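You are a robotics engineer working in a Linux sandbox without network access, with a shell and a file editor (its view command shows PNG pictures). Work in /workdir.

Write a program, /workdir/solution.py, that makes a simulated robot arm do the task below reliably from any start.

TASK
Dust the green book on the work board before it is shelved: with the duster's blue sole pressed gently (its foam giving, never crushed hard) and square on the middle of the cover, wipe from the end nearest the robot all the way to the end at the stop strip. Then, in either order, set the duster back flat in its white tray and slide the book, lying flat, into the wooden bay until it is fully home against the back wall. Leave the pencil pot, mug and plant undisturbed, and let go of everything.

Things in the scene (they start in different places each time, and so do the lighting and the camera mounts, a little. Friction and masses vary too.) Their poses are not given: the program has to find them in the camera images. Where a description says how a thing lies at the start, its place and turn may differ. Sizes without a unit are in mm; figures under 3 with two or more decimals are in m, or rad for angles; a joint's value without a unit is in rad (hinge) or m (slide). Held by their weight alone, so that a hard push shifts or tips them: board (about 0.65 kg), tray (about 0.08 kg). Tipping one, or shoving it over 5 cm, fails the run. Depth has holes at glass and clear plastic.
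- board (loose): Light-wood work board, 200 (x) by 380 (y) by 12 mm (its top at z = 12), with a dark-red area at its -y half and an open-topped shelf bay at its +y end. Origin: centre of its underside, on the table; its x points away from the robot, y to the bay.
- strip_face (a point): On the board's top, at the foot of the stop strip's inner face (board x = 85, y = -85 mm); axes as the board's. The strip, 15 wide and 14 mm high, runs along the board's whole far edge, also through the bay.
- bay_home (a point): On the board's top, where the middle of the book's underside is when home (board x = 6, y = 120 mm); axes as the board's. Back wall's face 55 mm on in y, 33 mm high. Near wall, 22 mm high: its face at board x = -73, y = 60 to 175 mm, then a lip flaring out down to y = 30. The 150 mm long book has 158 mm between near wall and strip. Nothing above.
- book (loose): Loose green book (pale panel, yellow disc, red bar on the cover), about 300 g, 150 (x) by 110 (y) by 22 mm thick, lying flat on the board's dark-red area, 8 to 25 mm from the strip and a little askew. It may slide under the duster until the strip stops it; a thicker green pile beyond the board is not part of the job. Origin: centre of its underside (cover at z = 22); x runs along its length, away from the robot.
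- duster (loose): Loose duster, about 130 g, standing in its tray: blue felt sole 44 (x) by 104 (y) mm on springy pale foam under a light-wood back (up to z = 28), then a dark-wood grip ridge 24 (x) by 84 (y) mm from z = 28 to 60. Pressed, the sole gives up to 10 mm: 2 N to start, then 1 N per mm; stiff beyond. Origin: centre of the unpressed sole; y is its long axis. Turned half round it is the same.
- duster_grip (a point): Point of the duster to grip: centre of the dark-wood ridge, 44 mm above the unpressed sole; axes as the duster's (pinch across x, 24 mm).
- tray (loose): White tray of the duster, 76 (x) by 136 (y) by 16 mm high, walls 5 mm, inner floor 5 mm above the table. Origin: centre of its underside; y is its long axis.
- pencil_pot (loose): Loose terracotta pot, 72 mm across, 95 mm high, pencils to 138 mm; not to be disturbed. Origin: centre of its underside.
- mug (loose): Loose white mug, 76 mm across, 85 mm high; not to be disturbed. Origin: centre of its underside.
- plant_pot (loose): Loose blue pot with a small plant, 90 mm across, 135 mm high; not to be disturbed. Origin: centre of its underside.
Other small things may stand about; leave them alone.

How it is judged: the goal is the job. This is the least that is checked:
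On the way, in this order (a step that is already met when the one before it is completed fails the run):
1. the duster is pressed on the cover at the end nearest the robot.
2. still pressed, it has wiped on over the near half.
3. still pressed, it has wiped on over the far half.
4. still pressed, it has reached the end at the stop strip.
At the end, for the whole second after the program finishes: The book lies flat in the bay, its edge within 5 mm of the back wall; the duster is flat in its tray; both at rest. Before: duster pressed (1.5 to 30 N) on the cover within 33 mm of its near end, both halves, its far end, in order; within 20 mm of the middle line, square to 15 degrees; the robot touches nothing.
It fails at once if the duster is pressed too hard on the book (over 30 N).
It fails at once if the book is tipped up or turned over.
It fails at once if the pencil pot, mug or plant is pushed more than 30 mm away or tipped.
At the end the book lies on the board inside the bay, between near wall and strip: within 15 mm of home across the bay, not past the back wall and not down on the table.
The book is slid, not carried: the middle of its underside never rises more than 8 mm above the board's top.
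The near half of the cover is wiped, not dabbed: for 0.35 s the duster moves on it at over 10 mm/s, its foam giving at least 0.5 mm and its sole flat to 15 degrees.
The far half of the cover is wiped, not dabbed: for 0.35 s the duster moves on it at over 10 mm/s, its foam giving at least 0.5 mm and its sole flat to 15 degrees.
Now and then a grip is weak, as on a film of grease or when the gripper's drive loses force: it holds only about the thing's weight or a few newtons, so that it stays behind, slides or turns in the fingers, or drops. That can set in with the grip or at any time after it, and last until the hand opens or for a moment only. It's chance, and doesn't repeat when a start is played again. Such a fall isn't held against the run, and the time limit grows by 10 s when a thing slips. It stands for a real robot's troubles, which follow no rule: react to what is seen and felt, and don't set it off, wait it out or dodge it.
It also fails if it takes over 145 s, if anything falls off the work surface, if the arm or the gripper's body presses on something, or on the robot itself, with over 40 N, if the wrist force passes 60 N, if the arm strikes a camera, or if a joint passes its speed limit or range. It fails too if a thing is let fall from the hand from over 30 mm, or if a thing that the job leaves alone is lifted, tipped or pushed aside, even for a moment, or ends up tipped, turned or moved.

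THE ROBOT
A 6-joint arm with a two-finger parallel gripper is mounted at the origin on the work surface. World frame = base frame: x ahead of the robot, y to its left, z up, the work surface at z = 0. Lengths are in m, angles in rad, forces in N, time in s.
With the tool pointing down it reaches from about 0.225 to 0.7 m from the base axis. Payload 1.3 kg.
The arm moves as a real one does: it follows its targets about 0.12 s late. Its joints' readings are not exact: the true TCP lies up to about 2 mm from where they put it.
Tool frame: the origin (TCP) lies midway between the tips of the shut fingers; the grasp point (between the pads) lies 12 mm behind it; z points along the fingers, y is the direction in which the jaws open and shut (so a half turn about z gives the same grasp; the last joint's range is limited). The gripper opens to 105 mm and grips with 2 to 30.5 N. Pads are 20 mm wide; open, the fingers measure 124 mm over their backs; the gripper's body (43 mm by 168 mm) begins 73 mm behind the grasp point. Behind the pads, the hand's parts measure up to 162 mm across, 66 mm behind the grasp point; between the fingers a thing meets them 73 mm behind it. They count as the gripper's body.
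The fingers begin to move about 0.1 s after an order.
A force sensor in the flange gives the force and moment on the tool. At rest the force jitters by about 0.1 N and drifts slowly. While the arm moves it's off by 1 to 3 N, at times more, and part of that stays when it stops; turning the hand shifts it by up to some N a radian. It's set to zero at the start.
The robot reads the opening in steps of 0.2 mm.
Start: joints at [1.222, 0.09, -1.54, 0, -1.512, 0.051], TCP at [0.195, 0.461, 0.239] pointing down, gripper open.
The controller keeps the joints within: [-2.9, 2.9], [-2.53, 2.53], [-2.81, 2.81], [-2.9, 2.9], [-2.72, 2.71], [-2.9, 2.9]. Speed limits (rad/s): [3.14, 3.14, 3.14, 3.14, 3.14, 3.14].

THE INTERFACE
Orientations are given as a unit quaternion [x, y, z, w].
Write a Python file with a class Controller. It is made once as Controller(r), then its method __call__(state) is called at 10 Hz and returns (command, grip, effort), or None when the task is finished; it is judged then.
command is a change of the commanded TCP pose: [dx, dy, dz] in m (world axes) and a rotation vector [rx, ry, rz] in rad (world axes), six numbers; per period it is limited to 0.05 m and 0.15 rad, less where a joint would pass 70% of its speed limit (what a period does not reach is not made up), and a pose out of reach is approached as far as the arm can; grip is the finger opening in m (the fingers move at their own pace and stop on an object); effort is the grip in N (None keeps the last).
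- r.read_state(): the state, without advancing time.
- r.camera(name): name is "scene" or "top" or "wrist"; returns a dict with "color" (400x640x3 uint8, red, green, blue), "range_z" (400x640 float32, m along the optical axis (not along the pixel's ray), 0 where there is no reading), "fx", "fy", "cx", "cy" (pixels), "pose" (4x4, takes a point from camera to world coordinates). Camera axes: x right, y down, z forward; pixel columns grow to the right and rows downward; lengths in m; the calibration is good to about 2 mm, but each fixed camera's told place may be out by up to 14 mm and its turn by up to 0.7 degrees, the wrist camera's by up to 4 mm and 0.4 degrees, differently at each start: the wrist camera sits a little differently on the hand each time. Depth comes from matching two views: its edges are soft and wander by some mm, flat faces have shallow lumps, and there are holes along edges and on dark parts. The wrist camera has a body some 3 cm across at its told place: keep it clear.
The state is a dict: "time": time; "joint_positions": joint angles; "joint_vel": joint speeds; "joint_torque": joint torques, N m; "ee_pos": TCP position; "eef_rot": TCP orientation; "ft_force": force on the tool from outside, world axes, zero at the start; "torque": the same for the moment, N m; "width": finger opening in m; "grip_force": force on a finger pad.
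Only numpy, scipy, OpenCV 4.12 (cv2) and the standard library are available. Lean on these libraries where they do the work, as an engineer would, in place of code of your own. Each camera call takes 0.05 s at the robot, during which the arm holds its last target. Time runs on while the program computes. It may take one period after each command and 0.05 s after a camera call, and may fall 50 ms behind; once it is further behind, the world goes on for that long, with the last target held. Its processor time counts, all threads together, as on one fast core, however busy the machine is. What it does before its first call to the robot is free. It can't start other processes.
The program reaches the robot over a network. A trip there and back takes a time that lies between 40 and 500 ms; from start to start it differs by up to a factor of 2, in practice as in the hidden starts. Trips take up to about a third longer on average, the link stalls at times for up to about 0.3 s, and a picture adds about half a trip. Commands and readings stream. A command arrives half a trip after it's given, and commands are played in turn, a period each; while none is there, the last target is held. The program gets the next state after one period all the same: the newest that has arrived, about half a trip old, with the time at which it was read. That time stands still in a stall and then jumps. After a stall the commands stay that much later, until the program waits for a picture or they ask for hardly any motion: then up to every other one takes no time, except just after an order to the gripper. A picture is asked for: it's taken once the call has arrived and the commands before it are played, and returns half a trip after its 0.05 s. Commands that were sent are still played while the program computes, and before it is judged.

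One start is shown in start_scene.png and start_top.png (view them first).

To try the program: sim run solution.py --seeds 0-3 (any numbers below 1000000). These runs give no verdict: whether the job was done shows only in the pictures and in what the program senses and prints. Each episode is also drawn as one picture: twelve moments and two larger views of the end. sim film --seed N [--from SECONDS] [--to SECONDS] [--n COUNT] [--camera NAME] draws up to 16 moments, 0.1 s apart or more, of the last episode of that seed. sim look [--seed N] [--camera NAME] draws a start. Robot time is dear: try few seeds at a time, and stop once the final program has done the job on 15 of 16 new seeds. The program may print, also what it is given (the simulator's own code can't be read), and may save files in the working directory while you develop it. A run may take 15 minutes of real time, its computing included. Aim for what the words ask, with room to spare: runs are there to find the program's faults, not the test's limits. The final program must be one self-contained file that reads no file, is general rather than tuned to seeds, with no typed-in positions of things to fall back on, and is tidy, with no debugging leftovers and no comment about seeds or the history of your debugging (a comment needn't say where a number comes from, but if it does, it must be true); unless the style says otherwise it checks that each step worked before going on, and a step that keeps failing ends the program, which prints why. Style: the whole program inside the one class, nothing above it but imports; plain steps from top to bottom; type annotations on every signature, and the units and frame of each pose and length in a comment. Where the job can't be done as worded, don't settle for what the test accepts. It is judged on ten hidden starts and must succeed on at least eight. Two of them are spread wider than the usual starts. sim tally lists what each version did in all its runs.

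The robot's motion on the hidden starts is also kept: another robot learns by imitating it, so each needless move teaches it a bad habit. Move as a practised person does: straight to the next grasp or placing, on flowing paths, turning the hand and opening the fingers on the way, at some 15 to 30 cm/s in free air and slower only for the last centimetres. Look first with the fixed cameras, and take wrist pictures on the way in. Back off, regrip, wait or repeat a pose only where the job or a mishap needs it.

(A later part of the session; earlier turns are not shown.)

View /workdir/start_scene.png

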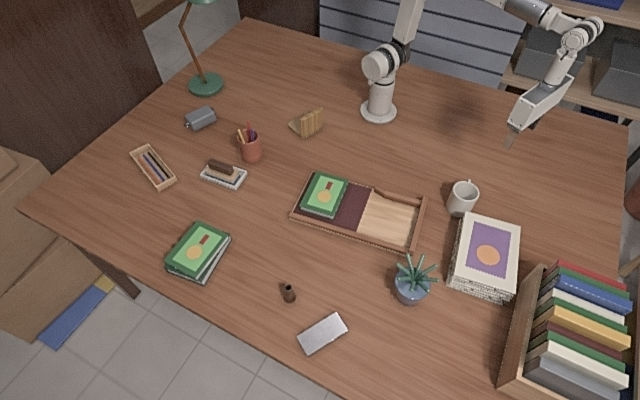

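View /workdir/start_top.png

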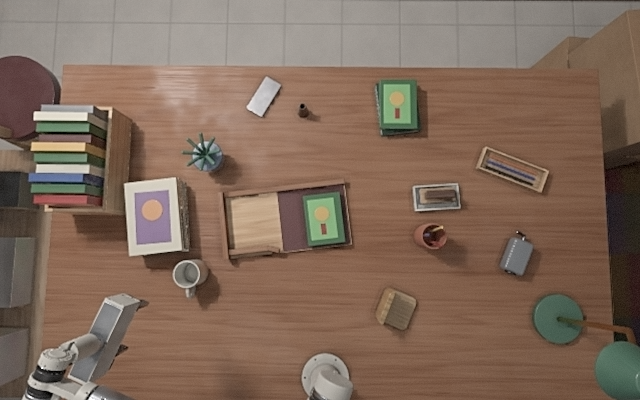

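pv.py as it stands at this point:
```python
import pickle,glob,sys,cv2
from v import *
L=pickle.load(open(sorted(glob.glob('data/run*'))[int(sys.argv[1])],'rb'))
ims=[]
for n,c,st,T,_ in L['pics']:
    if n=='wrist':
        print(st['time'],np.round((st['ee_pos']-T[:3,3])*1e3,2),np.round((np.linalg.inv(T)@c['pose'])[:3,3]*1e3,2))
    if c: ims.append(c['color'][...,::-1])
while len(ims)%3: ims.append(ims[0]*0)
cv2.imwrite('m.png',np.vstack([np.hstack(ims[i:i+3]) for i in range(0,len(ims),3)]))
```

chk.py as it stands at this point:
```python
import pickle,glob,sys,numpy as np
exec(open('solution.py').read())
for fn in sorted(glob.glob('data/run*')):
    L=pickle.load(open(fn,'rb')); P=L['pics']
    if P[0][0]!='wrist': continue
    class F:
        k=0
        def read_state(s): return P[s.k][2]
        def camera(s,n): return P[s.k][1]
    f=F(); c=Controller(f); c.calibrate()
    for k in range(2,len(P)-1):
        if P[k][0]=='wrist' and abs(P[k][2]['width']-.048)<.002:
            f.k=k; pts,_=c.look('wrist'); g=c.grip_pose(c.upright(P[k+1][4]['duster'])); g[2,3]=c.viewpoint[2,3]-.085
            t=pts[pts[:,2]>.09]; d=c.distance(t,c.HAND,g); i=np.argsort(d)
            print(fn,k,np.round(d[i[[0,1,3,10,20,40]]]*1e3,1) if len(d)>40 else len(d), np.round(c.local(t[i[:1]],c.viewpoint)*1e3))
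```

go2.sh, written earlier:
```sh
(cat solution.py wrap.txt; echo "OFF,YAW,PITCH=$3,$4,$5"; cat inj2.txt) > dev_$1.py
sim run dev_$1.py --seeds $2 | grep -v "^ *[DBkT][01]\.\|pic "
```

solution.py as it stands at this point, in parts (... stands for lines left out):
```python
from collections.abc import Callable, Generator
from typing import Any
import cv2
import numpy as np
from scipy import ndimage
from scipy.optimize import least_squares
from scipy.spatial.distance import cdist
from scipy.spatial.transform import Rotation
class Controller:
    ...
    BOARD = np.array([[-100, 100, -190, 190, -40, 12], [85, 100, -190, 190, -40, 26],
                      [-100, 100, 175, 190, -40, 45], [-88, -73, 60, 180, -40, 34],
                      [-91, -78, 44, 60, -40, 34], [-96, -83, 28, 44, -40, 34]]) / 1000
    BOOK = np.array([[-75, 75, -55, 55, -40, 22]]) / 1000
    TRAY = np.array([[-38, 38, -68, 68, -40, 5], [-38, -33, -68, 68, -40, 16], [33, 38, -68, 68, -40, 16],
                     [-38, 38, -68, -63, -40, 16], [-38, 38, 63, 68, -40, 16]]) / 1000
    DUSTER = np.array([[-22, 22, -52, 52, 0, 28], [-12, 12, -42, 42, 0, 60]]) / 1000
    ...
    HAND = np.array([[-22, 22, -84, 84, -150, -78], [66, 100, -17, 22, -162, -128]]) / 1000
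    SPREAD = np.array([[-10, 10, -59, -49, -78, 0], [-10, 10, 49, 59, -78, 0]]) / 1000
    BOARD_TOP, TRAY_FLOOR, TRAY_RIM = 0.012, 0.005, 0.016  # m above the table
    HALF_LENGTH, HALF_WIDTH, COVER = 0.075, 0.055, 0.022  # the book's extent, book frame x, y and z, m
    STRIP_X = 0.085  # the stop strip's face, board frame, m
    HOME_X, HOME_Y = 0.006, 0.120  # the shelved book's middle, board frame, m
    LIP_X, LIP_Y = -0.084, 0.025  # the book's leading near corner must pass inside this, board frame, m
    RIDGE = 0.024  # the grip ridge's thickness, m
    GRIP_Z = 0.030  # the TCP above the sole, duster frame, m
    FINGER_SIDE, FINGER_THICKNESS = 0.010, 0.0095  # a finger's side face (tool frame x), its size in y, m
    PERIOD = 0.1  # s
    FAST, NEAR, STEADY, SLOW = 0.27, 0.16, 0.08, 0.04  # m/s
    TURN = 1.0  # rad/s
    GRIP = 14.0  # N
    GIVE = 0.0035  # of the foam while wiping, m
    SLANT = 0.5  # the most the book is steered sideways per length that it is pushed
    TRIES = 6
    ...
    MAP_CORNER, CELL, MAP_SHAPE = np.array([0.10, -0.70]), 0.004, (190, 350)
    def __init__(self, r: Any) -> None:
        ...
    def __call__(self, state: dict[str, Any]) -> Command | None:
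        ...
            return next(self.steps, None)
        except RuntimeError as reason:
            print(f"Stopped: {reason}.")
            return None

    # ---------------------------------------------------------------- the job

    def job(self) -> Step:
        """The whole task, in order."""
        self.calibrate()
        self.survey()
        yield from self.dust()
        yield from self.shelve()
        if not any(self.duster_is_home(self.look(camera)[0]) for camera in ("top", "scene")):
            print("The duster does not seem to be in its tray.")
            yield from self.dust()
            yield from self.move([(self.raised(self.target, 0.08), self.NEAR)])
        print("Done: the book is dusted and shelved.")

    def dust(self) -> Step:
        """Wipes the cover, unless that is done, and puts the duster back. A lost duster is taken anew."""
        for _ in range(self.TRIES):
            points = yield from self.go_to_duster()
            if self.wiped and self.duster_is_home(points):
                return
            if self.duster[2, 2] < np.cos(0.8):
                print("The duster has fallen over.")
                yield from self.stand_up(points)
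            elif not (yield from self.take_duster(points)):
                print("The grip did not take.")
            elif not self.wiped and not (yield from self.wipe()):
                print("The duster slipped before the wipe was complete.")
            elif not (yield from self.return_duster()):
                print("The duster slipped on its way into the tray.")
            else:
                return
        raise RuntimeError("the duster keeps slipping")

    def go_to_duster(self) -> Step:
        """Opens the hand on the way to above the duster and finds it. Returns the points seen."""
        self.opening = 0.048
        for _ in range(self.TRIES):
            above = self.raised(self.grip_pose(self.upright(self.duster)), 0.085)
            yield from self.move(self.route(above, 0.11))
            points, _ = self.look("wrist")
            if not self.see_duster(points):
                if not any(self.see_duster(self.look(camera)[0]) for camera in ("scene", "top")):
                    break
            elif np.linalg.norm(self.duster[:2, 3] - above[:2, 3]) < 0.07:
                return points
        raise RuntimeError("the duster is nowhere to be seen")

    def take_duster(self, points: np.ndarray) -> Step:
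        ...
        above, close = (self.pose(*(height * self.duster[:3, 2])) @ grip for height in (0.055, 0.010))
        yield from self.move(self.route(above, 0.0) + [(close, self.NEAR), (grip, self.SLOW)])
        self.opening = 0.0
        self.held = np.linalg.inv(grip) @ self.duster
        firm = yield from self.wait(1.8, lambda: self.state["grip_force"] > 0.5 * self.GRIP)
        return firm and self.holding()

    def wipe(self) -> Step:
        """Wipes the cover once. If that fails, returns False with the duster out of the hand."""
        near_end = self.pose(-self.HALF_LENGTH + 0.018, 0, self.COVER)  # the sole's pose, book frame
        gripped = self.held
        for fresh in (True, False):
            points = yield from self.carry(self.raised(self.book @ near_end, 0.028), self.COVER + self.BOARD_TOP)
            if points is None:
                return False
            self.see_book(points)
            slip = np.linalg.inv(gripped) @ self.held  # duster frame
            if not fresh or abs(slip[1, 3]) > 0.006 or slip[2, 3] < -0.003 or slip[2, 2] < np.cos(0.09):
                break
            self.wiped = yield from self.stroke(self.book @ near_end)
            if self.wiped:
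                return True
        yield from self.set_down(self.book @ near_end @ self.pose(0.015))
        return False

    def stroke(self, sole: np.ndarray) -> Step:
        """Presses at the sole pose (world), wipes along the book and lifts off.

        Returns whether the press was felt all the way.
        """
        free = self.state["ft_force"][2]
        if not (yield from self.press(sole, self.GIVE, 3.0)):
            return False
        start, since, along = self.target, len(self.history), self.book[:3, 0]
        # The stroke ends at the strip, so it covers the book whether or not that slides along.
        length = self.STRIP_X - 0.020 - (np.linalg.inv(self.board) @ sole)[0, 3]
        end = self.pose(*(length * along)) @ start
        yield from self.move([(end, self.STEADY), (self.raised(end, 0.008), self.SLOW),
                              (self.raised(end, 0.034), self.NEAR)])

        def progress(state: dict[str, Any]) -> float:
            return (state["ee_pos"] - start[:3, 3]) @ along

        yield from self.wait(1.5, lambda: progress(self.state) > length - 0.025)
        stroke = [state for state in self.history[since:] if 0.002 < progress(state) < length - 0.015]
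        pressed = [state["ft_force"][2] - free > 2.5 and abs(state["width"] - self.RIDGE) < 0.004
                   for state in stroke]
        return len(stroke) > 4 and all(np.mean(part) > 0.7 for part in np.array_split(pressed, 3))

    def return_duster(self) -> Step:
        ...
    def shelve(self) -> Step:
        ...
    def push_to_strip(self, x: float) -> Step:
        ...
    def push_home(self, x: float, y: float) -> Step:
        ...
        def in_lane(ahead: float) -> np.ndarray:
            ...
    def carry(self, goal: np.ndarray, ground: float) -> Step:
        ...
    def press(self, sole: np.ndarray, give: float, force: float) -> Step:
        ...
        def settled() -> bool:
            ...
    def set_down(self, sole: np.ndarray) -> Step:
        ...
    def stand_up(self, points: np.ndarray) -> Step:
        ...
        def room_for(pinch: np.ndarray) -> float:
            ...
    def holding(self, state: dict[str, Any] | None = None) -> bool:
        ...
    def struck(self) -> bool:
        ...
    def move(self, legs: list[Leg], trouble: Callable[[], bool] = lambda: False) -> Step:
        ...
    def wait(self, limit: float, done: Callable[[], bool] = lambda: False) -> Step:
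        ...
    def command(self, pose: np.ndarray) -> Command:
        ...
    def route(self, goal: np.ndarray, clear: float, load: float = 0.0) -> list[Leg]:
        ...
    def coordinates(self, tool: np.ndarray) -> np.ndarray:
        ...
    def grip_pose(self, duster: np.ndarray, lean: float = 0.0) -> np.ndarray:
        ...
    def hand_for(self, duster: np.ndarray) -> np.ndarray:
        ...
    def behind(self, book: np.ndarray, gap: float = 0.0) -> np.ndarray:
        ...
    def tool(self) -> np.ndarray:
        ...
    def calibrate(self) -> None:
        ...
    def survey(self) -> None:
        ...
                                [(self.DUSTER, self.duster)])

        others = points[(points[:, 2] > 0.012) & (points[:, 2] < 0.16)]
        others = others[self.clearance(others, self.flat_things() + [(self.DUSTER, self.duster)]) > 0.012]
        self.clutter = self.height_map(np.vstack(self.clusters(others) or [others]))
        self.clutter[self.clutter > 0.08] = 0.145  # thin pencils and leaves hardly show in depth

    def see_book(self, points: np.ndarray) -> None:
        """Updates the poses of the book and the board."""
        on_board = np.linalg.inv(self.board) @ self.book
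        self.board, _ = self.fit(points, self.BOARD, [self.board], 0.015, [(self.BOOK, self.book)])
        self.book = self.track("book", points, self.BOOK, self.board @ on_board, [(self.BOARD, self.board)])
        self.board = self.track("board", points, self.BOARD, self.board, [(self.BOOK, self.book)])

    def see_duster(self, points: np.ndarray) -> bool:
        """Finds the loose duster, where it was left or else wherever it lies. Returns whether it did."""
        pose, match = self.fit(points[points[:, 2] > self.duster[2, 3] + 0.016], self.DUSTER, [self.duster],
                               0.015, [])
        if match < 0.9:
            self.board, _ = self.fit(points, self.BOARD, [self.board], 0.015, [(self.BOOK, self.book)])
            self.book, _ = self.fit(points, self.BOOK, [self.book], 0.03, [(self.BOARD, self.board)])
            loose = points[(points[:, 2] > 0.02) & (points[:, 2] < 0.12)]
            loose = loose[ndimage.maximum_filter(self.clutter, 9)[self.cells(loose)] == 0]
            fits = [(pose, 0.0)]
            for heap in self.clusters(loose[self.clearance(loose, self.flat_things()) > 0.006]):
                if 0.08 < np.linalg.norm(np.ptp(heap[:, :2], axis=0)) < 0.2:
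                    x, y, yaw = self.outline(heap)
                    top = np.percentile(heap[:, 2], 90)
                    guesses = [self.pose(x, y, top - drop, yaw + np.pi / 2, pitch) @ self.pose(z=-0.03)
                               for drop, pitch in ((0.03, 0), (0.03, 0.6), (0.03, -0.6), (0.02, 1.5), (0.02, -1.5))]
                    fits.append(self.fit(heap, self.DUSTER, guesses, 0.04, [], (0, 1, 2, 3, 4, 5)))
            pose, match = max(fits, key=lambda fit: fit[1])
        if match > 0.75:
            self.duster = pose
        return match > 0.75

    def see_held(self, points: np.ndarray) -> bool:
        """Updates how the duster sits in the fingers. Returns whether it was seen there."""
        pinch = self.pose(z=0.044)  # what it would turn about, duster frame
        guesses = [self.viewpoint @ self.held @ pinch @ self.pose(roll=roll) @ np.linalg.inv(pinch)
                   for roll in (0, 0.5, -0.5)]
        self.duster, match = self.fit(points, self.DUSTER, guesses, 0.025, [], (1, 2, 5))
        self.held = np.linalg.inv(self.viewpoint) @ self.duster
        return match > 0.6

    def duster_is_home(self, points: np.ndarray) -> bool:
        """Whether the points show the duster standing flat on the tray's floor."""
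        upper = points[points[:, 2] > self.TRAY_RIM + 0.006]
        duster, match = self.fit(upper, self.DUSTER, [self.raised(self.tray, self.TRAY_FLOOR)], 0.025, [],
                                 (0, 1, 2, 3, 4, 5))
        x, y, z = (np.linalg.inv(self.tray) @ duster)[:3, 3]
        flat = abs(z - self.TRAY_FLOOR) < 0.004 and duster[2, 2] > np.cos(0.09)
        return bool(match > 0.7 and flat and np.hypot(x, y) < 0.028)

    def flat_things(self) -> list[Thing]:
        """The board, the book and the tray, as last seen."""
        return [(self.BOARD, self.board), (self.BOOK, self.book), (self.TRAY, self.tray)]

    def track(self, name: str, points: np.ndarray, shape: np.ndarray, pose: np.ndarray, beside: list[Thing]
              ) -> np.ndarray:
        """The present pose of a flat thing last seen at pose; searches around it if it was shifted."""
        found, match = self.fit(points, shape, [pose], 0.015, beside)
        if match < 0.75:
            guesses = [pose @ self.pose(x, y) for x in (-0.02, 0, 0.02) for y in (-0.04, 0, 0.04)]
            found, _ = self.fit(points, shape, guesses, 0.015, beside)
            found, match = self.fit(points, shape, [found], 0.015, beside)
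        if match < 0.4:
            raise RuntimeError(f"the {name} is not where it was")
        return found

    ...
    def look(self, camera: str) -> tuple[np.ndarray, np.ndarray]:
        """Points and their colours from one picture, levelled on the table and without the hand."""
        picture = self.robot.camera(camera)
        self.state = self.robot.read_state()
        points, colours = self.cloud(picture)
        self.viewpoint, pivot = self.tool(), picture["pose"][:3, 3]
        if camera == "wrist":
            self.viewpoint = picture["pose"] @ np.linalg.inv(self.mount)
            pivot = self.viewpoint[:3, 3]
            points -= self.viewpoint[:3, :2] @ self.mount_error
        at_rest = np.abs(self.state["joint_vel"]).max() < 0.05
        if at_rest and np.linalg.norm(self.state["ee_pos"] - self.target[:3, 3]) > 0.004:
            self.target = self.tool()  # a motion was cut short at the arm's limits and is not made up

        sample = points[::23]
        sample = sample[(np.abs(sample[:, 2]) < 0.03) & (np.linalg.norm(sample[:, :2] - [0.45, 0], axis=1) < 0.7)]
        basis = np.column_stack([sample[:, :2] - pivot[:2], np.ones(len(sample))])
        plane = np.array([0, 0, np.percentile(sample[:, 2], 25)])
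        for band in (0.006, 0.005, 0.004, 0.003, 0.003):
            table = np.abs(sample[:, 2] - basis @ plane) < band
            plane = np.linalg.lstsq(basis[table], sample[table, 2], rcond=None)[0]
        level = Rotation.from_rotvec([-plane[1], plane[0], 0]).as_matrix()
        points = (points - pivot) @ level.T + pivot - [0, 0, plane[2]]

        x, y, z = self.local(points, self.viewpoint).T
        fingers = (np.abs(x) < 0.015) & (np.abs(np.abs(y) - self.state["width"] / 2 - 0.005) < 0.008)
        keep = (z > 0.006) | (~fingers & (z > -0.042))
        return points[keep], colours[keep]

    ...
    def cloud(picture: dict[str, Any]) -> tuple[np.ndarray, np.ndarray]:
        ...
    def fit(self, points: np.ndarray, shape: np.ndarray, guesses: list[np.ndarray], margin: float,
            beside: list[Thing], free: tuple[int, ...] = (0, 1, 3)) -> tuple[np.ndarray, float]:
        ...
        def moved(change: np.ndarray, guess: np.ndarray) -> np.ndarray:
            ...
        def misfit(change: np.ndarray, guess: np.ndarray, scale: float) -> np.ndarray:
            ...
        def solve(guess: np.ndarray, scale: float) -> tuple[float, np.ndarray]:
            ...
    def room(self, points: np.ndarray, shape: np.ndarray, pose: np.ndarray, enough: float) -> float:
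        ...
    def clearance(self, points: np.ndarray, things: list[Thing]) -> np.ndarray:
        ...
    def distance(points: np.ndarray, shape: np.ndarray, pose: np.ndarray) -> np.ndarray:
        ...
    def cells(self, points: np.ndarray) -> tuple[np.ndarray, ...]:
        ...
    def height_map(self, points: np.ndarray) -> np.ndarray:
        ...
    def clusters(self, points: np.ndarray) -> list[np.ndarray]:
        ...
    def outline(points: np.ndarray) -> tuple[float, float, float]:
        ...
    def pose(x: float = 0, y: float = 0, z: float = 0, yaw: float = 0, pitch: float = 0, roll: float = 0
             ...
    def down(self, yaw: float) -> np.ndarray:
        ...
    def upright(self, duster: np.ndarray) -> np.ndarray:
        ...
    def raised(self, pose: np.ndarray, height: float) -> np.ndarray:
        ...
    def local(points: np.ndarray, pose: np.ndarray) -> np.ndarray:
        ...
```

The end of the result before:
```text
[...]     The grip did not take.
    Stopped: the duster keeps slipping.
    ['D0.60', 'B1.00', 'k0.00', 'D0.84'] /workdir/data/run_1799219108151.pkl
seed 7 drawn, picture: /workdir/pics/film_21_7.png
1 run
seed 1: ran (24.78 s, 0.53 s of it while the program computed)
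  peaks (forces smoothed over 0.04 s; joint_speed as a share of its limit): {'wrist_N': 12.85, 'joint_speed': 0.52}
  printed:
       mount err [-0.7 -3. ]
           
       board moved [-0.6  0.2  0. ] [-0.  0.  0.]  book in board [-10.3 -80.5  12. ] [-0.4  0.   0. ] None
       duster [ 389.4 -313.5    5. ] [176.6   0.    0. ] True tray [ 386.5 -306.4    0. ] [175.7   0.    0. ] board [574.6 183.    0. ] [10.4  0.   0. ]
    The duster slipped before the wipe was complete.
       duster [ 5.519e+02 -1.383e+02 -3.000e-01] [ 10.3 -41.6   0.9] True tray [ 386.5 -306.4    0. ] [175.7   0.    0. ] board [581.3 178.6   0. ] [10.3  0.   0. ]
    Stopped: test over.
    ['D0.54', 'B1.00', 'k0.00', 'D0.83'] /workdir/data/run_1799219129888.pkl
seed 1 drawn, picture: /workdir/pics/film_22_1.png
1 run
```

```bash
cd /workdir; python3 pv.py -2 >/dev/null
```

View /workdir/m.png

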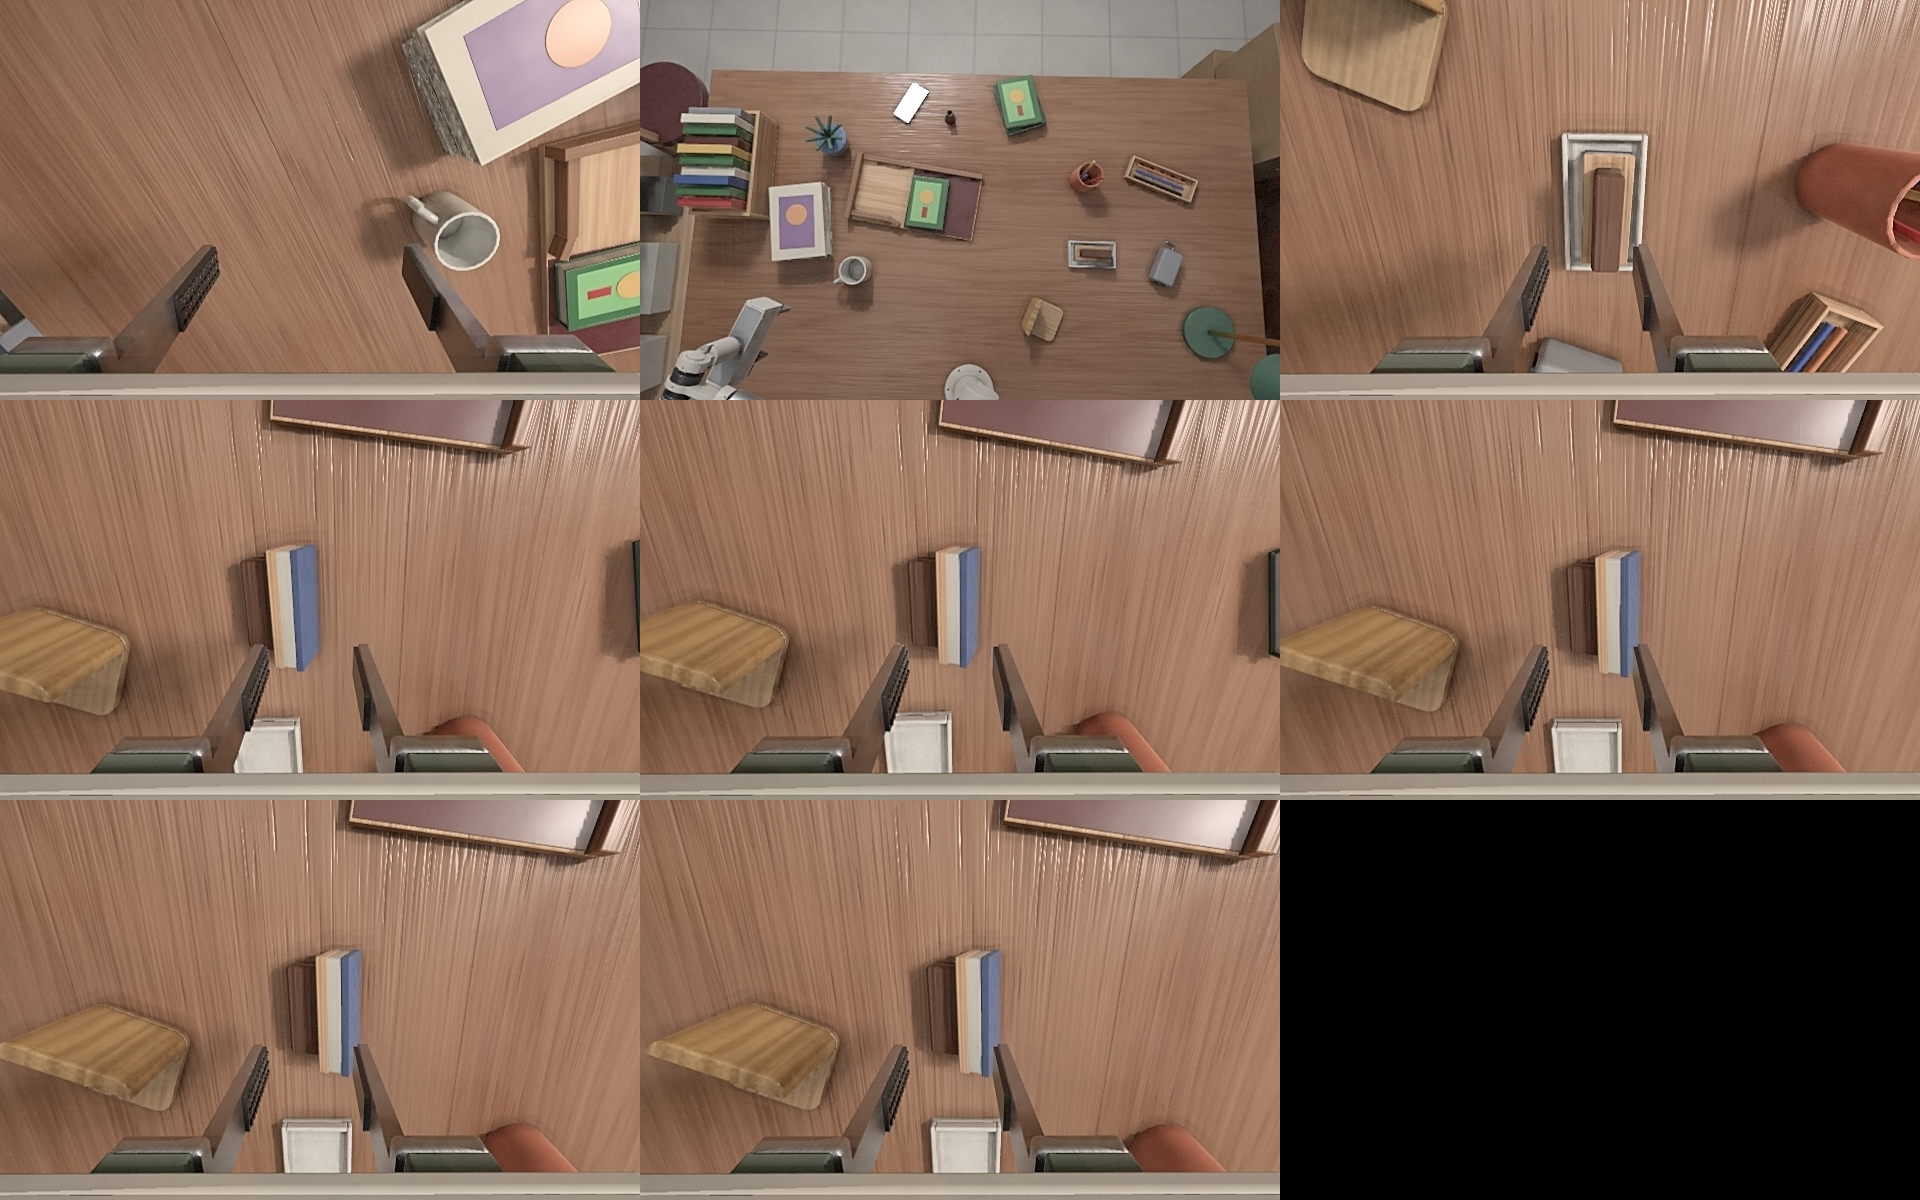

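```bash
cd /workdir; python3 - <<'E'
s=open('solution.py').read()
def rep(a,b):
    global s
    assert s.count(a)==1,a
    s=s.replace(a,b)
rep('''                    guesses = [self.pose(x, y, top - drop, yaw + np.pi / 2, pitch) @ self.pose(z=-0.03)
                               for drop, pitch in ((0.03, 0), (0.03, 0.6), (0.03, -0.6), (0.02, 1.5), (0.02, -1.5))]
                    fits.append(self.fit(heap, self.DUSTER, guesses, 0.04, [], (0, 1, 2, 3, 4, 5)))
''','''                    for pitch in (0, 0.5, -0.5, 1.3, -1.3, 1.87, -1.87):  # standing, leaning or on a side
                        guess = self.pose(x, y, top - 0.027, yaw + np.pi / 2, pitch) @ self.pose(z=-0.028)
                        fits.append(self.fit(heap[::1 + len(heap) // 800], self.DUSTER, [guess], 0.06, [],
                                             (0, 1, 2, 3, 4, 5)))
''')
rep('''        if match > 0.75:
            self.duster = pose
        return match > 0.75''','''        if match > 0.88:
            self.duster = pose
        return match > 0.88''')
rep("loose = points[(points[:, 2] > 0.02) & (points[:, 2] < 0.12)]","loose = points[(points[:, 2] > 0.01) & (points[:, 2] < 0.12)]")
open('solution.py','w').write(s)
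E
cat > chk.py <<'E'
import pickle,glob,sys,numpy as np,time
np.set_printoptions(suppress=True)
exec(open('solution.py').read())
sh=lambda T:'%s %s'%(np.round(T[:3,3]*1e3,1),np.round(Rotation.from_matrix(T[:3,:3]).as_euler('ZYX',degrees=True),1))
for fn in sorted(glob.glob('data/run*')):
    L=pickle.load(open(fn,'rb')); P=L['pics']
    if P[0][0]!='wrist': continue
    class F:
        k=0
        def read_state(s): return P[s.k][2]
        def camera(s,n): return P[s.k][1]
    ks=[k for k in range(3,len(P)-1) if P[k][0]=='wrist' and abs(P[k][2]['width']-.048)<.002]
    if not ks: continue
    f=F(); c=Controller(f); c.calibrate(); f.k=1; c.survey()
    of=c.fit; ms=[]
    def fit(*a):
        o=of(*a); ms.append(round(o[1],2)); return o
    c.fit=fit
    for k in ks:
        f.k=k
        for n,v in P[k][4].items(): setattr(c,n,v)
        pts,_=c.look('wrist'); ms.clear(); t=time.process_time(); o=c.see_duster(pts)
        print(fn[-10:],k,o,sh(c.duster),ms,round(time.process_time()-t,1))
E
OPENBLAS_NUM_THREADS=1 python3 chk.py
```

```text
424543.pkl 3 True [ 575.4 -290.     5. ] [165.5  -0.1   0. ] [0.62, 1.0, 0.0, 1.0, 1.0, 1.0, 0.93, 0.92, 0.93, 0.92] 0.3
459266.pkl 4 True [ 438.3 -151.3   29. ] [ -5.1  73.7 179.7] [0.0, 1.0, 1.0, 0.57, 0.73, 0.92, 1.0, 0.92, 1.0, 0.86] 0.3
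517069.pkl 5 True [507.1 -98.7   0.1] [178.4   0.1  -0.1] [0.0, 0.0, 0.0, 1.0, 1.0, 1.0, 0.94, 0.98, 0.74, 0.98] 0.3
728266.pkl 4 True [ 476.  -121.8   14.5] [  1.9 -22.5   8.1] [0.55, 0.89, 1.0, 1.0, 0.7, 1.0, 0.7, 1.0, 0.83, 0.69] 0.4
796937.pkl 4 True [491.  140.1  34. ] [-5.7  0.   0. ] [1.0] 0.0
906104.pkl 3 True [ 434.1 -328.   -44.7] [-0.3  6.9  1.4] [0.44, 1.0, 0.0, 1.0, 1.0, 1.0, 1.0, 1.0, 1.0, 1.0, 1.0, 1.0, 1.0, 0.97, 0.95, 0.97, 0.95] 0.5
952121.pkl 3 True [ 336.8 -298.8    6.5] [ -4.4 -49.8 166.9] [0.37, 0.98, 1.0, 0.87, 0.98, 0.97, 0.99, 0.99, 0.99, 1.0, 1.0, 1.0, 1.0, 0.95, 0.96, 0.95, 0.74] 0.6
000666.pkl 3 True [ 501.3 -150.8   -0. ] [ 0.4  0.1 -0.1] [0.88, 1.0, 0.0, 1.0, 1.0, 1.0, 0.93, 0.94, 0.75, 0.94] 0.3
046759.pkl 3 True [ 438.  -145.3   -0. ] [21.2 -0.1  0. ] [0.71, 0.95, 1.0, 1.0, 1.0, 1.0, 0.97, 0.89, 0.97, 0.73] 0.3
108151.pkl 3 True [ 448.8 -148.9   28.7] [-179.5  -73.3  179.6] [0.59, 1.0, 0.0, 0.53, 0.76, 0.76, 0.65, 1.0, 0.89, 1.0] 0.3
108151.pkl 4 True [ 452.1 -149.    28.7] [-179.5  -73.5  179.8] [0.75, 1.0, 0.0, 0.72, 0.8, 0.75, 0.69, 1.0, 0.6, 1.0] 0.3
108151.pkl 5 True [ 440.4 -150.1   28.7] [   0.6   73.4 -179.5] [0.58, 1.0, 0.0, 0.84, 0.75, 0.84, 1.0, 0.69, 1.0, 0.62] 0.3
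108151.pkl 6 True [ 429.3 -149.8   28.7] [   0.9   73.4 -179.7] [0.6, 1.0, 0.0, 0.83, 0.75, 0.83, 1.0, 0.67, 1.0, 0.88] 0.3
108151.pkl 7 True [ 418.6 -150.3   28.6] [   1.5   73.5 -179.6] [0.6, 1.0, 0.0, 0.84, 0.73, 0.84, 1.0, 0.69, 1.0, 0.64] 0.3
129888.pkl 3 True [ 378.9 -291.7  -41.4] [175.3   5.5  -0.8] [0.54, 1.0, 0.0, 1.0, 1.0, 1.0, 1.0, 1.0, 1.0, 1.0, 0.48, 0.78, 0.81, 1.0, 0.66, 1.0, 0.87] 0.5
```

```bash
cd /workdir; python3 - <<'E'
s=open('solution.py').read()
a=s.index("    def see_duster"); b=s.index("    def see_held")
s=s[:a]+'''    def see_duster(self, points: np.ndarray) -> bool:
        """Finds the loose duster, where it was left or else wherever it lies. Returns whether it did."""
        upper = points[points[:, 2] > self.duster[2, 3] + 0.016]
        pose, match = self.fit(upper, self.DUSTER, [self.duster], 0.03, [])
        if match > 0.97:
            self.duster = pose
            return True

        self.board, _ = self.fit(points, self.BOARD, [self.board], 0.015, [(self.BOOK, self.book)])
        self.book, _ = self.fit(points, self.BOOK, [self.book], 0.03, [(self.BOARD, self.board)])
        loose = points[(points[:, 2] > 0.018) & (points[:, 2] < 0.12)]
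        loose = loose[ndimage.maximum_filter(self.clutter, 9)[self.cells(loose)] == 0]
        best = 0.0018  # the largest mean misfit that still counts as the duster, m
        found = False
        for heap in self.clusters(loose[self.clearance(loose, self.flat_things()) > 0.006]):
            top, cover = np.percentile(heap[:, 2], 90), np.count_nonzero(self.height_map(heap)) * self.CELL ** 2
            if top < 0.038 or not 0.0025 < cover < 0.012:
                continue
            x, y, yaw = self.outline(heap)
            heap = heap[::1 + len(heap) // 800]
            for pitch in (0, 0.5, -0.5, 1.3, -1.3, 1.87, -1.87):  # standing, leaning or on a side
                guess = self.pose(x, y, top - 0.027, yaw + np.pi / 2, pitch) @ self.pose(z=-0.028)
                pose, _ = self.fit(heap, self.DUSTER, [guess], 0.06, [], self.ANY_POSE)
                misfit = np.mean(np.minimum(np.abs(self.distance(heap, self.DUSTER, pose)), 0.006))
                if misfit < best:
                    self.duster, best, found = pose, misfit, True
        return found

'''+s[b:]
s=s.replace('''0.025, [],
                                 (0, 1, 2, 3, 4, 5))''','''0.025, [],
                                 self.ANY_POSE)''')
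s=s.replace("    TRIES = 6\n","    TRIES = 6\n    ANY_POSE = (0, 1, 2, 3, 4, 5)  # a fit may change all of x, y, z, yaw, pitch and roll\n")
open('solution.py','w').write(s)
s=open('chk.py').read()
s=s.replace("ms.append(round(o[1],2))","ms.append(round(o[1],2) if len(a)<6 else round(float(np.mean(np.minimum(abs(c.distance(a[0],a[1],o[0])),.006)))*1e3,1))")
s=s.replace("if not ks: continue","ks=[2]+ks")
open('chk.py','w').write(s)
E
OPENBLAS_NUM_THREADS=1 python3 chk.py
```

```text
845772.pkl 2 True [ 410.8 -250.1    5. ] [13.4  0.   0. ] [1.0] 0.0
847318.pkl 2 True [ 643.9 -210.5    5. ] [174.   0.   0.] [1.0] 0.0
849258.pkl 2 True [ 497.4 -201.9    5. ] [9.3 0.  0. ] [1.0] 0.0
851951.pkl 2 True [ 507.3 -264.4    5. ] [4.1 0.  0. ] [1.0] 0.0
283018.pkl 2 True [ 542.7 -233.6    5. ] [159.1   0.    0. ] [1.0] 0.0
283636.pkl 2 True [ 576.  -291.3    5. ] [165.4   0.    0. ] [1.0] 0.0
285150.pkl 2 True [ 538.4 -408.6    5. ] [148.2   0.    0. ] [1.0] 0.0
424543.pkl 2 True [ 576.  -291.5    5. ] [165.3   0.    0. ] [1.0] 0.0
424543.pkl 3 True [ 575.4 -290.     5. ] [165.7  -0.2   0. ] [0.62, 1.0, 0.0, 0.5, 0.5, 0.5, 1.2, 1.3, 1.2, 1.3] 0.3
459266.pkl 2 True [ 548.5 -211.4    5. ] [9.7 0.  0. ] [1.0] 0.0
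459266.pkl 4 True [ 437.5 -152.    28.7] [  -5.3   73.7 -179.4] [0.0, 1.0, 1.0, 3.3, 2.5, 1.9, 0.6, 1.9, 0.6, 2.2] 0.4
517069.pkl 2 True [ 527.7 -223.8    5. ] [170.2   0.    0. ] [1.0] 0.0
517069.pkl 5 True [ 512.8 -193.1   40. ] [170.9   0.    0. ] [1.0] 0.0
728266.pkl 2 True [ 548.1 -211.4    5. ] [9.1 0.  0. ] [1.0] 0.0
728266.pkl 4 True [ 476.  -121.8   14.5] [  1.9 -22.5   8.1] [0.54, 0.89, 1.0, 0.4, 2.5, 0.4, 2.5, 0.4, 2.4, 2.8] 0.4
796937.pkl 2 True [ 391.5 -353.1    5. ] [-1.8  0.   0. ] [1.0] 0.0
796937.pkl 4 True [491.  140.1  34. ] [-5.7  0.   0. ] [1.0] 0.0
906104.pkl 2 True [ 391.4 -353.1    5. ] [178.1   0.    0. ] [1.0] 0.0
906104.pkl 3 True [ 450.6 -151.    -0. ] [ 0.4 -0.2 -0. ] [0.44, 1.0, 0.0, 0.5, 0.5, 0.5, 1.0, 1.1, 1.0, 1.1] 0.3
952121.pkl 2 True [ 389.4 -313.6    5. ] [176.3   0.    0. ] [1.0] 0.0
952121.pkl 3 True [ 445.4 -120.3    0. ] [15.2 -0.4  0. ] [0.37, 0.98, 1.0, 0.5, 0.6, 0.5, 1.1, 1.2, 1.1, 2.6] 0.3
000666.pkl 2 True [ 391.6 -353.     5. ] [178.2   0.    0. ] [1.0] 0.0
000666.pkl 3 True [ 500.2 -150.8    0. ] [-2.  0.  0.] [1.0] 0.1
046759.pkl 2 True [ 389.4 -313.5    5. ] [176.6   0.    0. ] [1.0] 0.0
046759.pkl 3 True [ 438.1 -145.3    0. ] [21.5  0.   0. ] [1.0] 0.0
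108151.pkl 2 True [ 391.4 -352.9    5. ] [-1.3  0.   0. ] [1.0] 0.0
108151.pkl 3 True [ 448.7 -149.2   28.7] [   0.1   73.5 -179.9] [0.58, 1.0, 0.0, 3.6, 2.3, 2.6, 0.5, 2.7, 0.5, 2.0] 0.3
108151.pkl 4 True [ 452.1 -149.    28.7] [-179.7  -73.4  179.9] [0.75, 1.0, 0.0, 2.4, 2.4, 2.5, 2.6, 0.5, 2.2, 0.5] 0.3
108151.pkl 5 True [ 440.3 -150.    28.6] [   0.6   73.6 -179.5] [0.58, 1.0, 0.0, 2.4, 2.5, 2.4, 0.6, 2.6, 0.6, 2.9] 0.3
108151.pkl 6 True [ 429.4 -149.8   28.7] [   0.7   73.5 -179.9] [0.6, 1.0, 0.0, 2.3, 2.4, 2.3, 0.6, 2.6, 0.6, 2.8] 0.4
108151.pkl 7 True [ 418.7 -150.4   28.7] [-178.5  -73.4  179.7] [0.6, 1.0, 0.0, 2.4, 2.4, 2.4, 2.6, 0.6, 2.9, 0.6] 0.3
129888.pkl 2 True [ 389.4 -313.5    5. ] [176.6   0.    0. ] [1.0] 0.0
129888.pkl 3 True [ 508.  -154.    28.8] [-168.5   73.3  179.8] [0.57, 1.0, 0.0, 3.7, 2.3, 2.4, 0.5, 2.7, 0.5, 2.1] 0.4
```

```bash
cd /workdir; python3 - <<'E'
s=open('solution.py').read()
a='''        if match > 0.97:
'''
assert a in s
s=s.replace(a,'''        ridge_top = upper[upper[:, 2] > pose[2, 3] + 0.056]
        if match > 0.97 and self.room(ridge_top, self.DUSTER, pose, 0.01) < 0.002:
''').replace("best = 0.0018 ","best = 0.0016 ")
open('solution.py','w').write(s)
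E
OPENBLAS_NUM_THREADS=1 python3 chk.py | awk '$2>2' | cut -c1-90; sh go2.sh e 7 "(0,-0.04)" 0 1; sh go2.sh f 1 "(0.02,-0.05)" 0.2 -1
```

```text
424543.pkl 3 True [ 575.4 -290.     5. ] [165.7  -0.2   0. ] [0.62, 1.0, 0.0, 0.5, 0.5, 0.
459266.pkl 4 True [ 437.5 -152.    28.7] [  -5.3   73.7 -179.4] [0.0, 1.0, 1.0, 3.3, 2.5, 
517069.pkl 5 True [507.1 -99.    0.1] [178.4   0.1  -0.1] [1.0, 0.0, 0.0, 0.6, 0.6, 0.6, 1
728266.pkl 4 True [ 476.  -121.8   14.5] [  1.9 -22.5   8.1] [0.54, 0.89, 1.0, 0.4, 2.5, 0
796937.pkl 4 True [491.  140.1  34. ] [-5.7  0.   0. ] [1.0] 0.0
906104.pkl 3 True [ 450.6 -151.    -0. ] [ 0.4 -0.2 -0. ] [0.44, 1.0, 0.0, 0.5, 0.5, 0.5, 
952121.pkl 3 True [ 445.4 -120.3    0. ] [15.2 -0.4  0. ] [0.37, 0.98, 1.0, 0.5, 0.6, 0.5,
000666.pkl 3 True [ 500.2 -150.8    0. ] [-2.  0.  0.] [1.0] 0.1
046759.pkl 3 True [ 438.1 -145.3    0. ] [21.5  0.   0. ] [1.0] 0.0
108151.pkl 3 True [ 448.7 -149.2   28.7] [   0.1   73.5 -179.9] [0.58, 1.0, 0.0, 3.6, 2.3,
108151.pkl 4 True [ 452.1 -149.    28.7] [-179.7  -73.4  179.9] [0.75, 1.0, 0.0, 2.4, 2.4,
108151.pkl 5 True [ 440.3 -150.    28.6] [   0.6   73.6 -179.5] [0.58, 1.0, 0.0, 2.4, 2.5,
108151.pkl 6 True [ 429.4 -149.8   28.7] [   0.7   73.5 -179.9] [0.6, 1.0, 0.0, 2.3, 2.4, 
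108151.pkl 7 True [ 418.7 -150.4   28.7] [-178.5  -73.4  179.7] [0.6, 1.0, 0.0, 2.4, 2.4, 
129888.pkl 3 True [ 508.  -154.    28.8] [-168.5   73.3  179.8] [0.57, 1.0, 0.0, 3.7, 2.3,
seed 7: ran (38.09 s, 1.45 s of it while the program computed)
  peaks (forces smoothed over 0.04 s; joint_speed as a share of its limit): {'wrist_N': 2.29, 'joint_speed': 0.45}
  printed:
       mount err [ 0.9 -1.6]
           
       board moved [-0.1 -0.6  0. ] [0. 0. 0.]  book in board [-11.8 -40.8  12. ] [2. 0. 0.] None
       duster [ 391.3 -353.2    5. ] [178.5   0.    0. ] True tray [ 383.2 -354.3    0. ] [-179.1    0.     0. ] board [538.2 173.2   0. ] [-8.1  0.   0. ]
    The duster slipped before the wipe was complete.
       duster [ 449.  -148.6   28.7] [-179.7  -73.5 -179.7] True tray [ 383.2 -354.3    0. ] [-179.1    0.     0. ] board [548.5 175.3   0. ] [-8.2  0.   0. ]
    The duster has fallen over.
       STAND UP at 20.8333
       duster [ 4.225e+02 -1.496e+02 -4.000e-01] [0.6 0.  0. ] True tray [ 383.2 -354.3    0. ] [-179.1    0.     0. ] board [548.5 175.3   0. ] [-8.2  0.   0. ]
       held change [ 0.   0.2 -0.2] [-0.   0.  -0.2]
    Stopped: test over.
    ['D1.00'] /workdir/data/run_1799219300971.pkl
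seed 7 drawn, picture: /workdir/pics/film_23_7.png
1 run
seed 1: ran (37.99 s, 1.2 s of it while the program computed)
  peaks (forces smoothed over 0.04 s; joint_speed as a share of its limit): {'wrist_N': 2.25, 'joint_speed': 0.59}
  printed:
       mount err [-0.7 -3. ]
           
       board moved [-0.6  0.2  0. ] [-0.  0.  0.]  book in board [-10.3 -80.5  12. ] [-0.4  0.   0. ] None
       duster [ 389.6 -313.4    5. ] [176.7   0.    0. ] True tray [ 386.5 -306.4    0. ] [175.7   0.    0. ] board [574.6 183.    0. ] [10.4  0.   0. ]
    The duster slipped before the wipe was complete.
       duster [ 507.9 -154.1   28.7] [-169.    73.5  179.5] True tray [ 386.5 -306.4    0. ] [175.7   0.    0. ] board [581.2 178.5   0. ] [10.3  0.   0. ]
    The duster has fallen over.
       STAND UP at 20.6917
       duster [ 5.358e+02 -1.489e+02 -3.000e-01] [-165.6    0.     0. ] True tray [ 386.5 -306.4    0. ] [175.7   0.    0. ] board [581.2 178.5   0. ] [10.3  0.   0. ]
       held change [ 0.  -0.3 -0.2] [0.  0.  0.2]
    Stopped: test over.
    ['D1.00'] /workdir/data/run_1799219345534.pkl
seed 1 drawn, picture: /workdir/pics/film_24_1.png
1 run
```

```bash
cd /workdir; cat > k.py <<'E'
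import pickle,glob,numpy as np
from scipy.optimize import least_squares
from scipy.spatial.transform import Rotation as R
Q=[];E=[]
for fn in sorted(glob.glob('data/run*')):
    L=pickle.load(open(fn,'rb'))
    for st,*_ in L['tr']:
        if R.from_quat(st['eef_rot']).as_matrix()[2,2]<-.9995: Q.append(np.r_[st['joint_positions'],np.hypot(*st['ee_pos'][:2]),st['ee_pos'][2]])
    for n,c,st,T,_ in L['pics'][2:-1]:
        if n=='wrist':E.append((abs(st['joint_vel']).max(),np.linalg.norm(st['ee_pos']-T[:3,3])*1e3))
Q=np.array(Q);E=np.array(E)
print(Q.min(0).round(2),Q.max(0).round(2))
a=Q[:,1];b=Q[:,1]+Q[:,2]
for sg in (1,-1):
    b=a+sg*Q[:,2]
    A=np.c_[np.sin(a),np.cos(a),np.sin(b),np.cos(b),a*0+1]
    pr,res=np.linalg.lstsq(A,Q[:,6],rcond=None)[:2];pz=np.linalg.lstsq(A,Q[:,7],rcond=None)[0];print(pr.round(4),pz.round(4),res)
print(E[np.argsort(E[:,0])][::4].round(3).T, E[np.argsort(E[:,1])][-8:].round(3))
E
python3 k.py
```

```text
[-0.7  -0.57 -2.21 -0.03 -1.53 -2.3   0.3   0.02] [ 1.22  0.77 -0.97  0.03 -1.01  0.05  0.68  0.24]
[0.088  0.2454 0.076  0.1496 0.3138] [-0.7971  0.9306  0.1807  0.4724 -0.4975] [0.10111625]
[ 0.3263 -0.0006  0.4899 -0.0046 -0.0178] [ 1.000e-04  3.288e-01 -2.100e-03  4.714e-01 -5.890e-02] [0.00462218]
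[[2.0000e-03 3.0000e-03 4.0000e-03 5.0000e-03 6.0000e-03 6.0000e-03
  7.0000e-03 7.0000e-03 8.0000e-03 9.0000e-03 9.0000e-03 1.1000e-02
  1.1000e-02 1.2000e-02 1.3000e-02 1.4000e-02 1.4000e-02 1.5000e-02
  1.6000e-02 1.7000e-02 1.8000e-02 1.8000e-02 1.9000e-02 2.0000e-02
  2.4000e-02 2.5000e-02 2.8000e-02 3.0000e-02 4.4000e-02]
 [4.5500e-01 1.0320e+00 4.2000e-01 1.2210e+00 4.1800e-01 7.9400e-01
  8.9400e-01 7.9000e-01 1.1380e+00 3.7400e-01 2.2070e+00 1.9260e+00
  1.1820e+00 2.7440e+00 1.0480e+00 2.0640e+00 1.3970e+00 1.6130e+00
  2.6490e+00 3.9482e+01 1.3000e+00 2.2760e+00 2.2370e+00 1.6250e+00
  3.2830e+00 1.6690e+00 1.0150e+00 2.4020e+00 3.1100e+00]] [[2.1000e-02 2.7910e+00]
 [2.4000e-02 2.9990e+00]
 [9.0000e-03 3.0500e+00]
 [4.4000e-02 3.1100e+00]
 [2.4000e-02 3.2830e+00]
 [7.0000e-03 3.4500e+00]
 [1.7000e-02 3.5200e+00]
 [1.7000e-02 3.9482e+01]]
```

```bash
cd /workdir; python3 - <<'E'
s=open('solution.py').read()
def rep(a,b):
    global s
    assert s.count(a)==1,a
    s=s.replace(a,b)
rep('self.target[:3, 3]) > 0.004:','self.target[:3, 3]) > 0.008:')
rep("for y in (-0.04, 0, 0.04)]","for y in (-0.04, -0.02, 0, 0.02, 0.04)]")
a=s.index("    def job("); b=s.index("    def go_to_duster")
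s=s[:a]+'''    def job(self) -> Step:
        """The whole task, in order."""
        self.calibrate()
        self.survey()
        surveyed = self.duster
        points = yield from self.go_to_duster()
        self.shift_survey(self.duster[:2, 3] - surveyed[:2, 3])
        yield from self.dust(points)
        yield from self.shelve()
        if not any(self.see_duster_in_tray(self.look(camera)[0]) for camera in ("top", "scene")):
            print("The duster does not seem to be in its tray.")
            points = yield from self.go_to_duster()
            yield from self.dust(points)
            yield from self.move(self.route(self.raised(self.target, 0.07), 0.0))
        print("Done: the book is dusted and shelved.")

    def dust(self, points: np.ndarray) -> Step:
        """Wipes the cover, unless that is done, and puts the duster back. A lost duster is taken anew.

        Starts above the duster, with the points seen from there.
        """
        for _ in range(self.TRIES):
            if self.wiped and self.in_tray(self.duster):
                return
            if self.duster[2, 2] < np.cos(0.8):
                print("The duster has fallen over.")
                yield from self.stand_up(points)
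            elif not (yield from self.take_duster(points)):
                print("The grip did not take.")
            elif not self.wiped and not (yield from self.wipe()):
                print("The duster slipped before the wipe was complete.")
            elif not (yield from self.return_duster()):
                print("The duster slipped on its way into the tray.")
            else:
                return
            points = yield from self.go_to_duster()
        raise RuntimeError("the duster cannot be kept in the hand")

'''+s[b:]
a=s.index("    def wipe("); b=s.index("    def stroke")
s=s[:a]+'''    def wipe(self) -> Step:
        """Wipes the cover once. If that fails, returns False with the duster out of the hand."""
        near_end = self.pose(-self.HALF_LENGTH + 0.018, 0, self.COVER)  # the sole's pose, book frame
        gripped = self.held
        if not (yield from self.carry_to_book(near_end)):
            return False
        slip = np.linalg.inv(gripped) @ self.held  # duster frame
        if abs(slip[1, 3]) < 0.006 and slip[2, 3] > -0.003 and slip[2, 2] > np.cos(0.09):
            self.wiped = yield from self.stroke(self.book @ near_end)
            if self.wiped:
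                return True
            if not (yield from self.carry_to_book(near_end)):
                return False
        yield from self.set_down(self.book @ near_end @ self.pose(0.015))  # to be gripped afresh
        return False

    def carry_to_book(self, sole: np.ndarray) -> Step:
        """Takes the duster to above the sole pose (book frame) and finds the book. False if it is lost."""
        points = yield from self.carry(self.raised(self.book @ sole, 0.028), self.BOARD_TOP + self.COVER)
        if points is not None:
            self.see_book(points)
        return points is not None

'''+s[b:]
a=s.index("    def duster_is_home"); b=s.index("    def flat_things")
s=s[:a]+'''    def see_duster_in_tray(self, points: np.ndarray) -> bool:
        """Whether the points show the duster in its tray."""
        upper = points[points[:, 2] > self.TRAY_RIM + 0.006]
        duster, match = self.fit(upper, self.DUSTER, [self.duster], 0.025, [], self.ANY_POSE)
        return match > 0.7 and self.in_tray(duster)

    def in_tray(self, duster: np.ndarray) -> bool:
        """Whether a duster at this pose stands flat on the tray's floor."""
        x, y, z = (np.linalg.inv(self.tray) @ duster)[:3, 3]
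        return bool(np.hypot(x, y) < 0.028 and abs(z - self.TRAY_FLOOR) < 0.004 and duster[2, 2] > np.cos(0.09))

'''+s[b:]
rep('''    def see_book(self''','''    def shift_survey(self, shift: np.ndarray) -> None:
        """Moves what the top camera found by its error (world x and y, m), as the wrist camera sees it."""
        self.board, self.book, self.tray = (self.pose(*shift) @ pose for _, pose in self.flat_things())
        self.clutter = ndimage.shift(self.clutter, shift / self.CELL, order=0)

    def see_book(self''')
open('solution.py','w').write(s)
E
(cat solution.py wrap.txt; cat <<'E'
_Log = Controller
class Controller(_Log):
    def grip_pose(s,d,lean=0.): return super().grip_pose(d,0)@s.pose(yaw=np.pi,pitch=-0.3 if lean==0 and s.state['ee_pos'][1]<0 else 0)
E
) > dev_g.py; sim run dev_g.py --seeds 54 | grep -v "pic "; cat solution.py wrap.txt > dev.py;  sim run dev.py --seeds 27 | grep -v "pic "
```

```text
seed 54: ran (29.82 s, 1.13 s of it while the program computed)
  peaks (forces smoothed over 0.04 s; joint_speed as a share of its limit): {'wrist_N': 6.4, 'joint_speed': 0.3}
  printed:
       mount err [ 0.7 -2.5]
           
       board moved [-0.3  0.6  0. ] [-0.2  0.   0. ]  book in board [-13.3 -87.1  12. ] [-3.2  0.   0. ] None
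           B0.89 B0.89 k0.92 B0.91 D0.35 D0.93 D0.27 T0.95
       duster [ 417.2 -315.3    5. ] [15.9  0.   0. ] True tray [ 422.1 -314.4    0. ] [15.2  0.   0. ] board [576.4  28.8   0. ] [0.7 0.  0. ]
           D1.00
       held change [ 0.   0.6 -0.7] [-0.   0.   0.2]
       board moved [1.2 0.4 0. ] [-0.2  0.   0. ]  book in board [-14.6 -86.3  12. ] [-3.  0.  0.] None
       stroke True Fz [-1, 0, 0, 3, 4, 4, 4, 4, 5, 6, 6, 7, 6, 6, 6, 7, 7, 6, 6, 7, 6, 6, 6, 7, 7, 7, 6, 6] Fx -2.4
           D1.00 B1.00 k1.00 B1.00
       held change [0. 0. 0.] [-0.  0.  0.]
           D1.00 T1.00
       board moved [0.6 0.7 0. ] [0.1 0.  0. ]  book in board [-14.7 -86.2  12. ] [-3.2  0.   0. ] None
           B1.00 k1.00 B1.00
       board moved [0.3 0.8 0. ] [-0.1  0.   0. ]  book in board [  9.1 121.3  12. ] [ 0.1 -0.  -0. ] None
           B1.00 k1.00 B1.00
    Done: the book is dusted and shelved.
    ['D0.95'] /workdir/data/run_1799219450676.pkl
seed 54 drawn, picture: /workdir/pics/film_25_54.png
1 run
seed 27: ran (29.07 s, 0.77 s of it while the program computed)
  peaks (forces smoothed over 0.04 s; joint_speed as a share of its limit): {'wrist_N': 5.9, 'joint_speed': 0.26}
  printed:
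       mount err [1.3 2. ]
           
       board moved [ 0.7 -0.7  0. ] [-0.1  0.   0. ]  book in board [ -4.6 -18.5  12. ] [-1.9  0.   0. ] None
           B0.75 B0.90 k0.91 B0.93 D0.43 D0.97 D0.35 D0.25 T0.95
       duster [ 410.6 -258.2    5. ] [145.5   0.    0. ] True tray [ 415.2 -250.7    0. ] [144.9   0.    0. ] board [512.2 128.6   0. ] [-6.1  0.   0. ]
           D1.00
       held change [ 0.   0.1 -0.7] [-0.   0.   0.2]
       board moved [0.1 0.9 0. ] [0.3 0.  0. ]  book in board [ -4.8 -18.5  12. ] [-2.6  0.   0. ] None
       stroke True Fz [0, -1, 0, 0, 3, 4, 4, 4, 4, 4, 5, 5, 5, 6, 7, 7, 7, 7, 7, 6, 6, 6, 5, 6, 5, 4, 6, 5, 5] Fx -2.3
           D1.00 B1.00 k1.00 B1.00
       held change [-0.   0.1 -0. ] [-0.   0.  -0.1]
           D1.00 T0.99
       board moved [-0.1 -0.9  0. ] [-0.1  0.   0. ]  book in board [ -5.3 -19.1  12. ] [-2.5  0.   0. ] None
           B1.00 k1.00 B1.00
       board moved [0.9 1.7 0. ] [-0.1  0.   0. ]  book in board [  8.3 119.4  12. ] [ 0.6 -0.  -0. ] None
           B1.00 k1.00 B1.00
    Done: the book is dusted and shelved.
    ['D0.96'] /workdir/data/run_1799219487259.pkl
seed 27 drawn, picture: /workdir/pics/film_26_27.png
1 run
```

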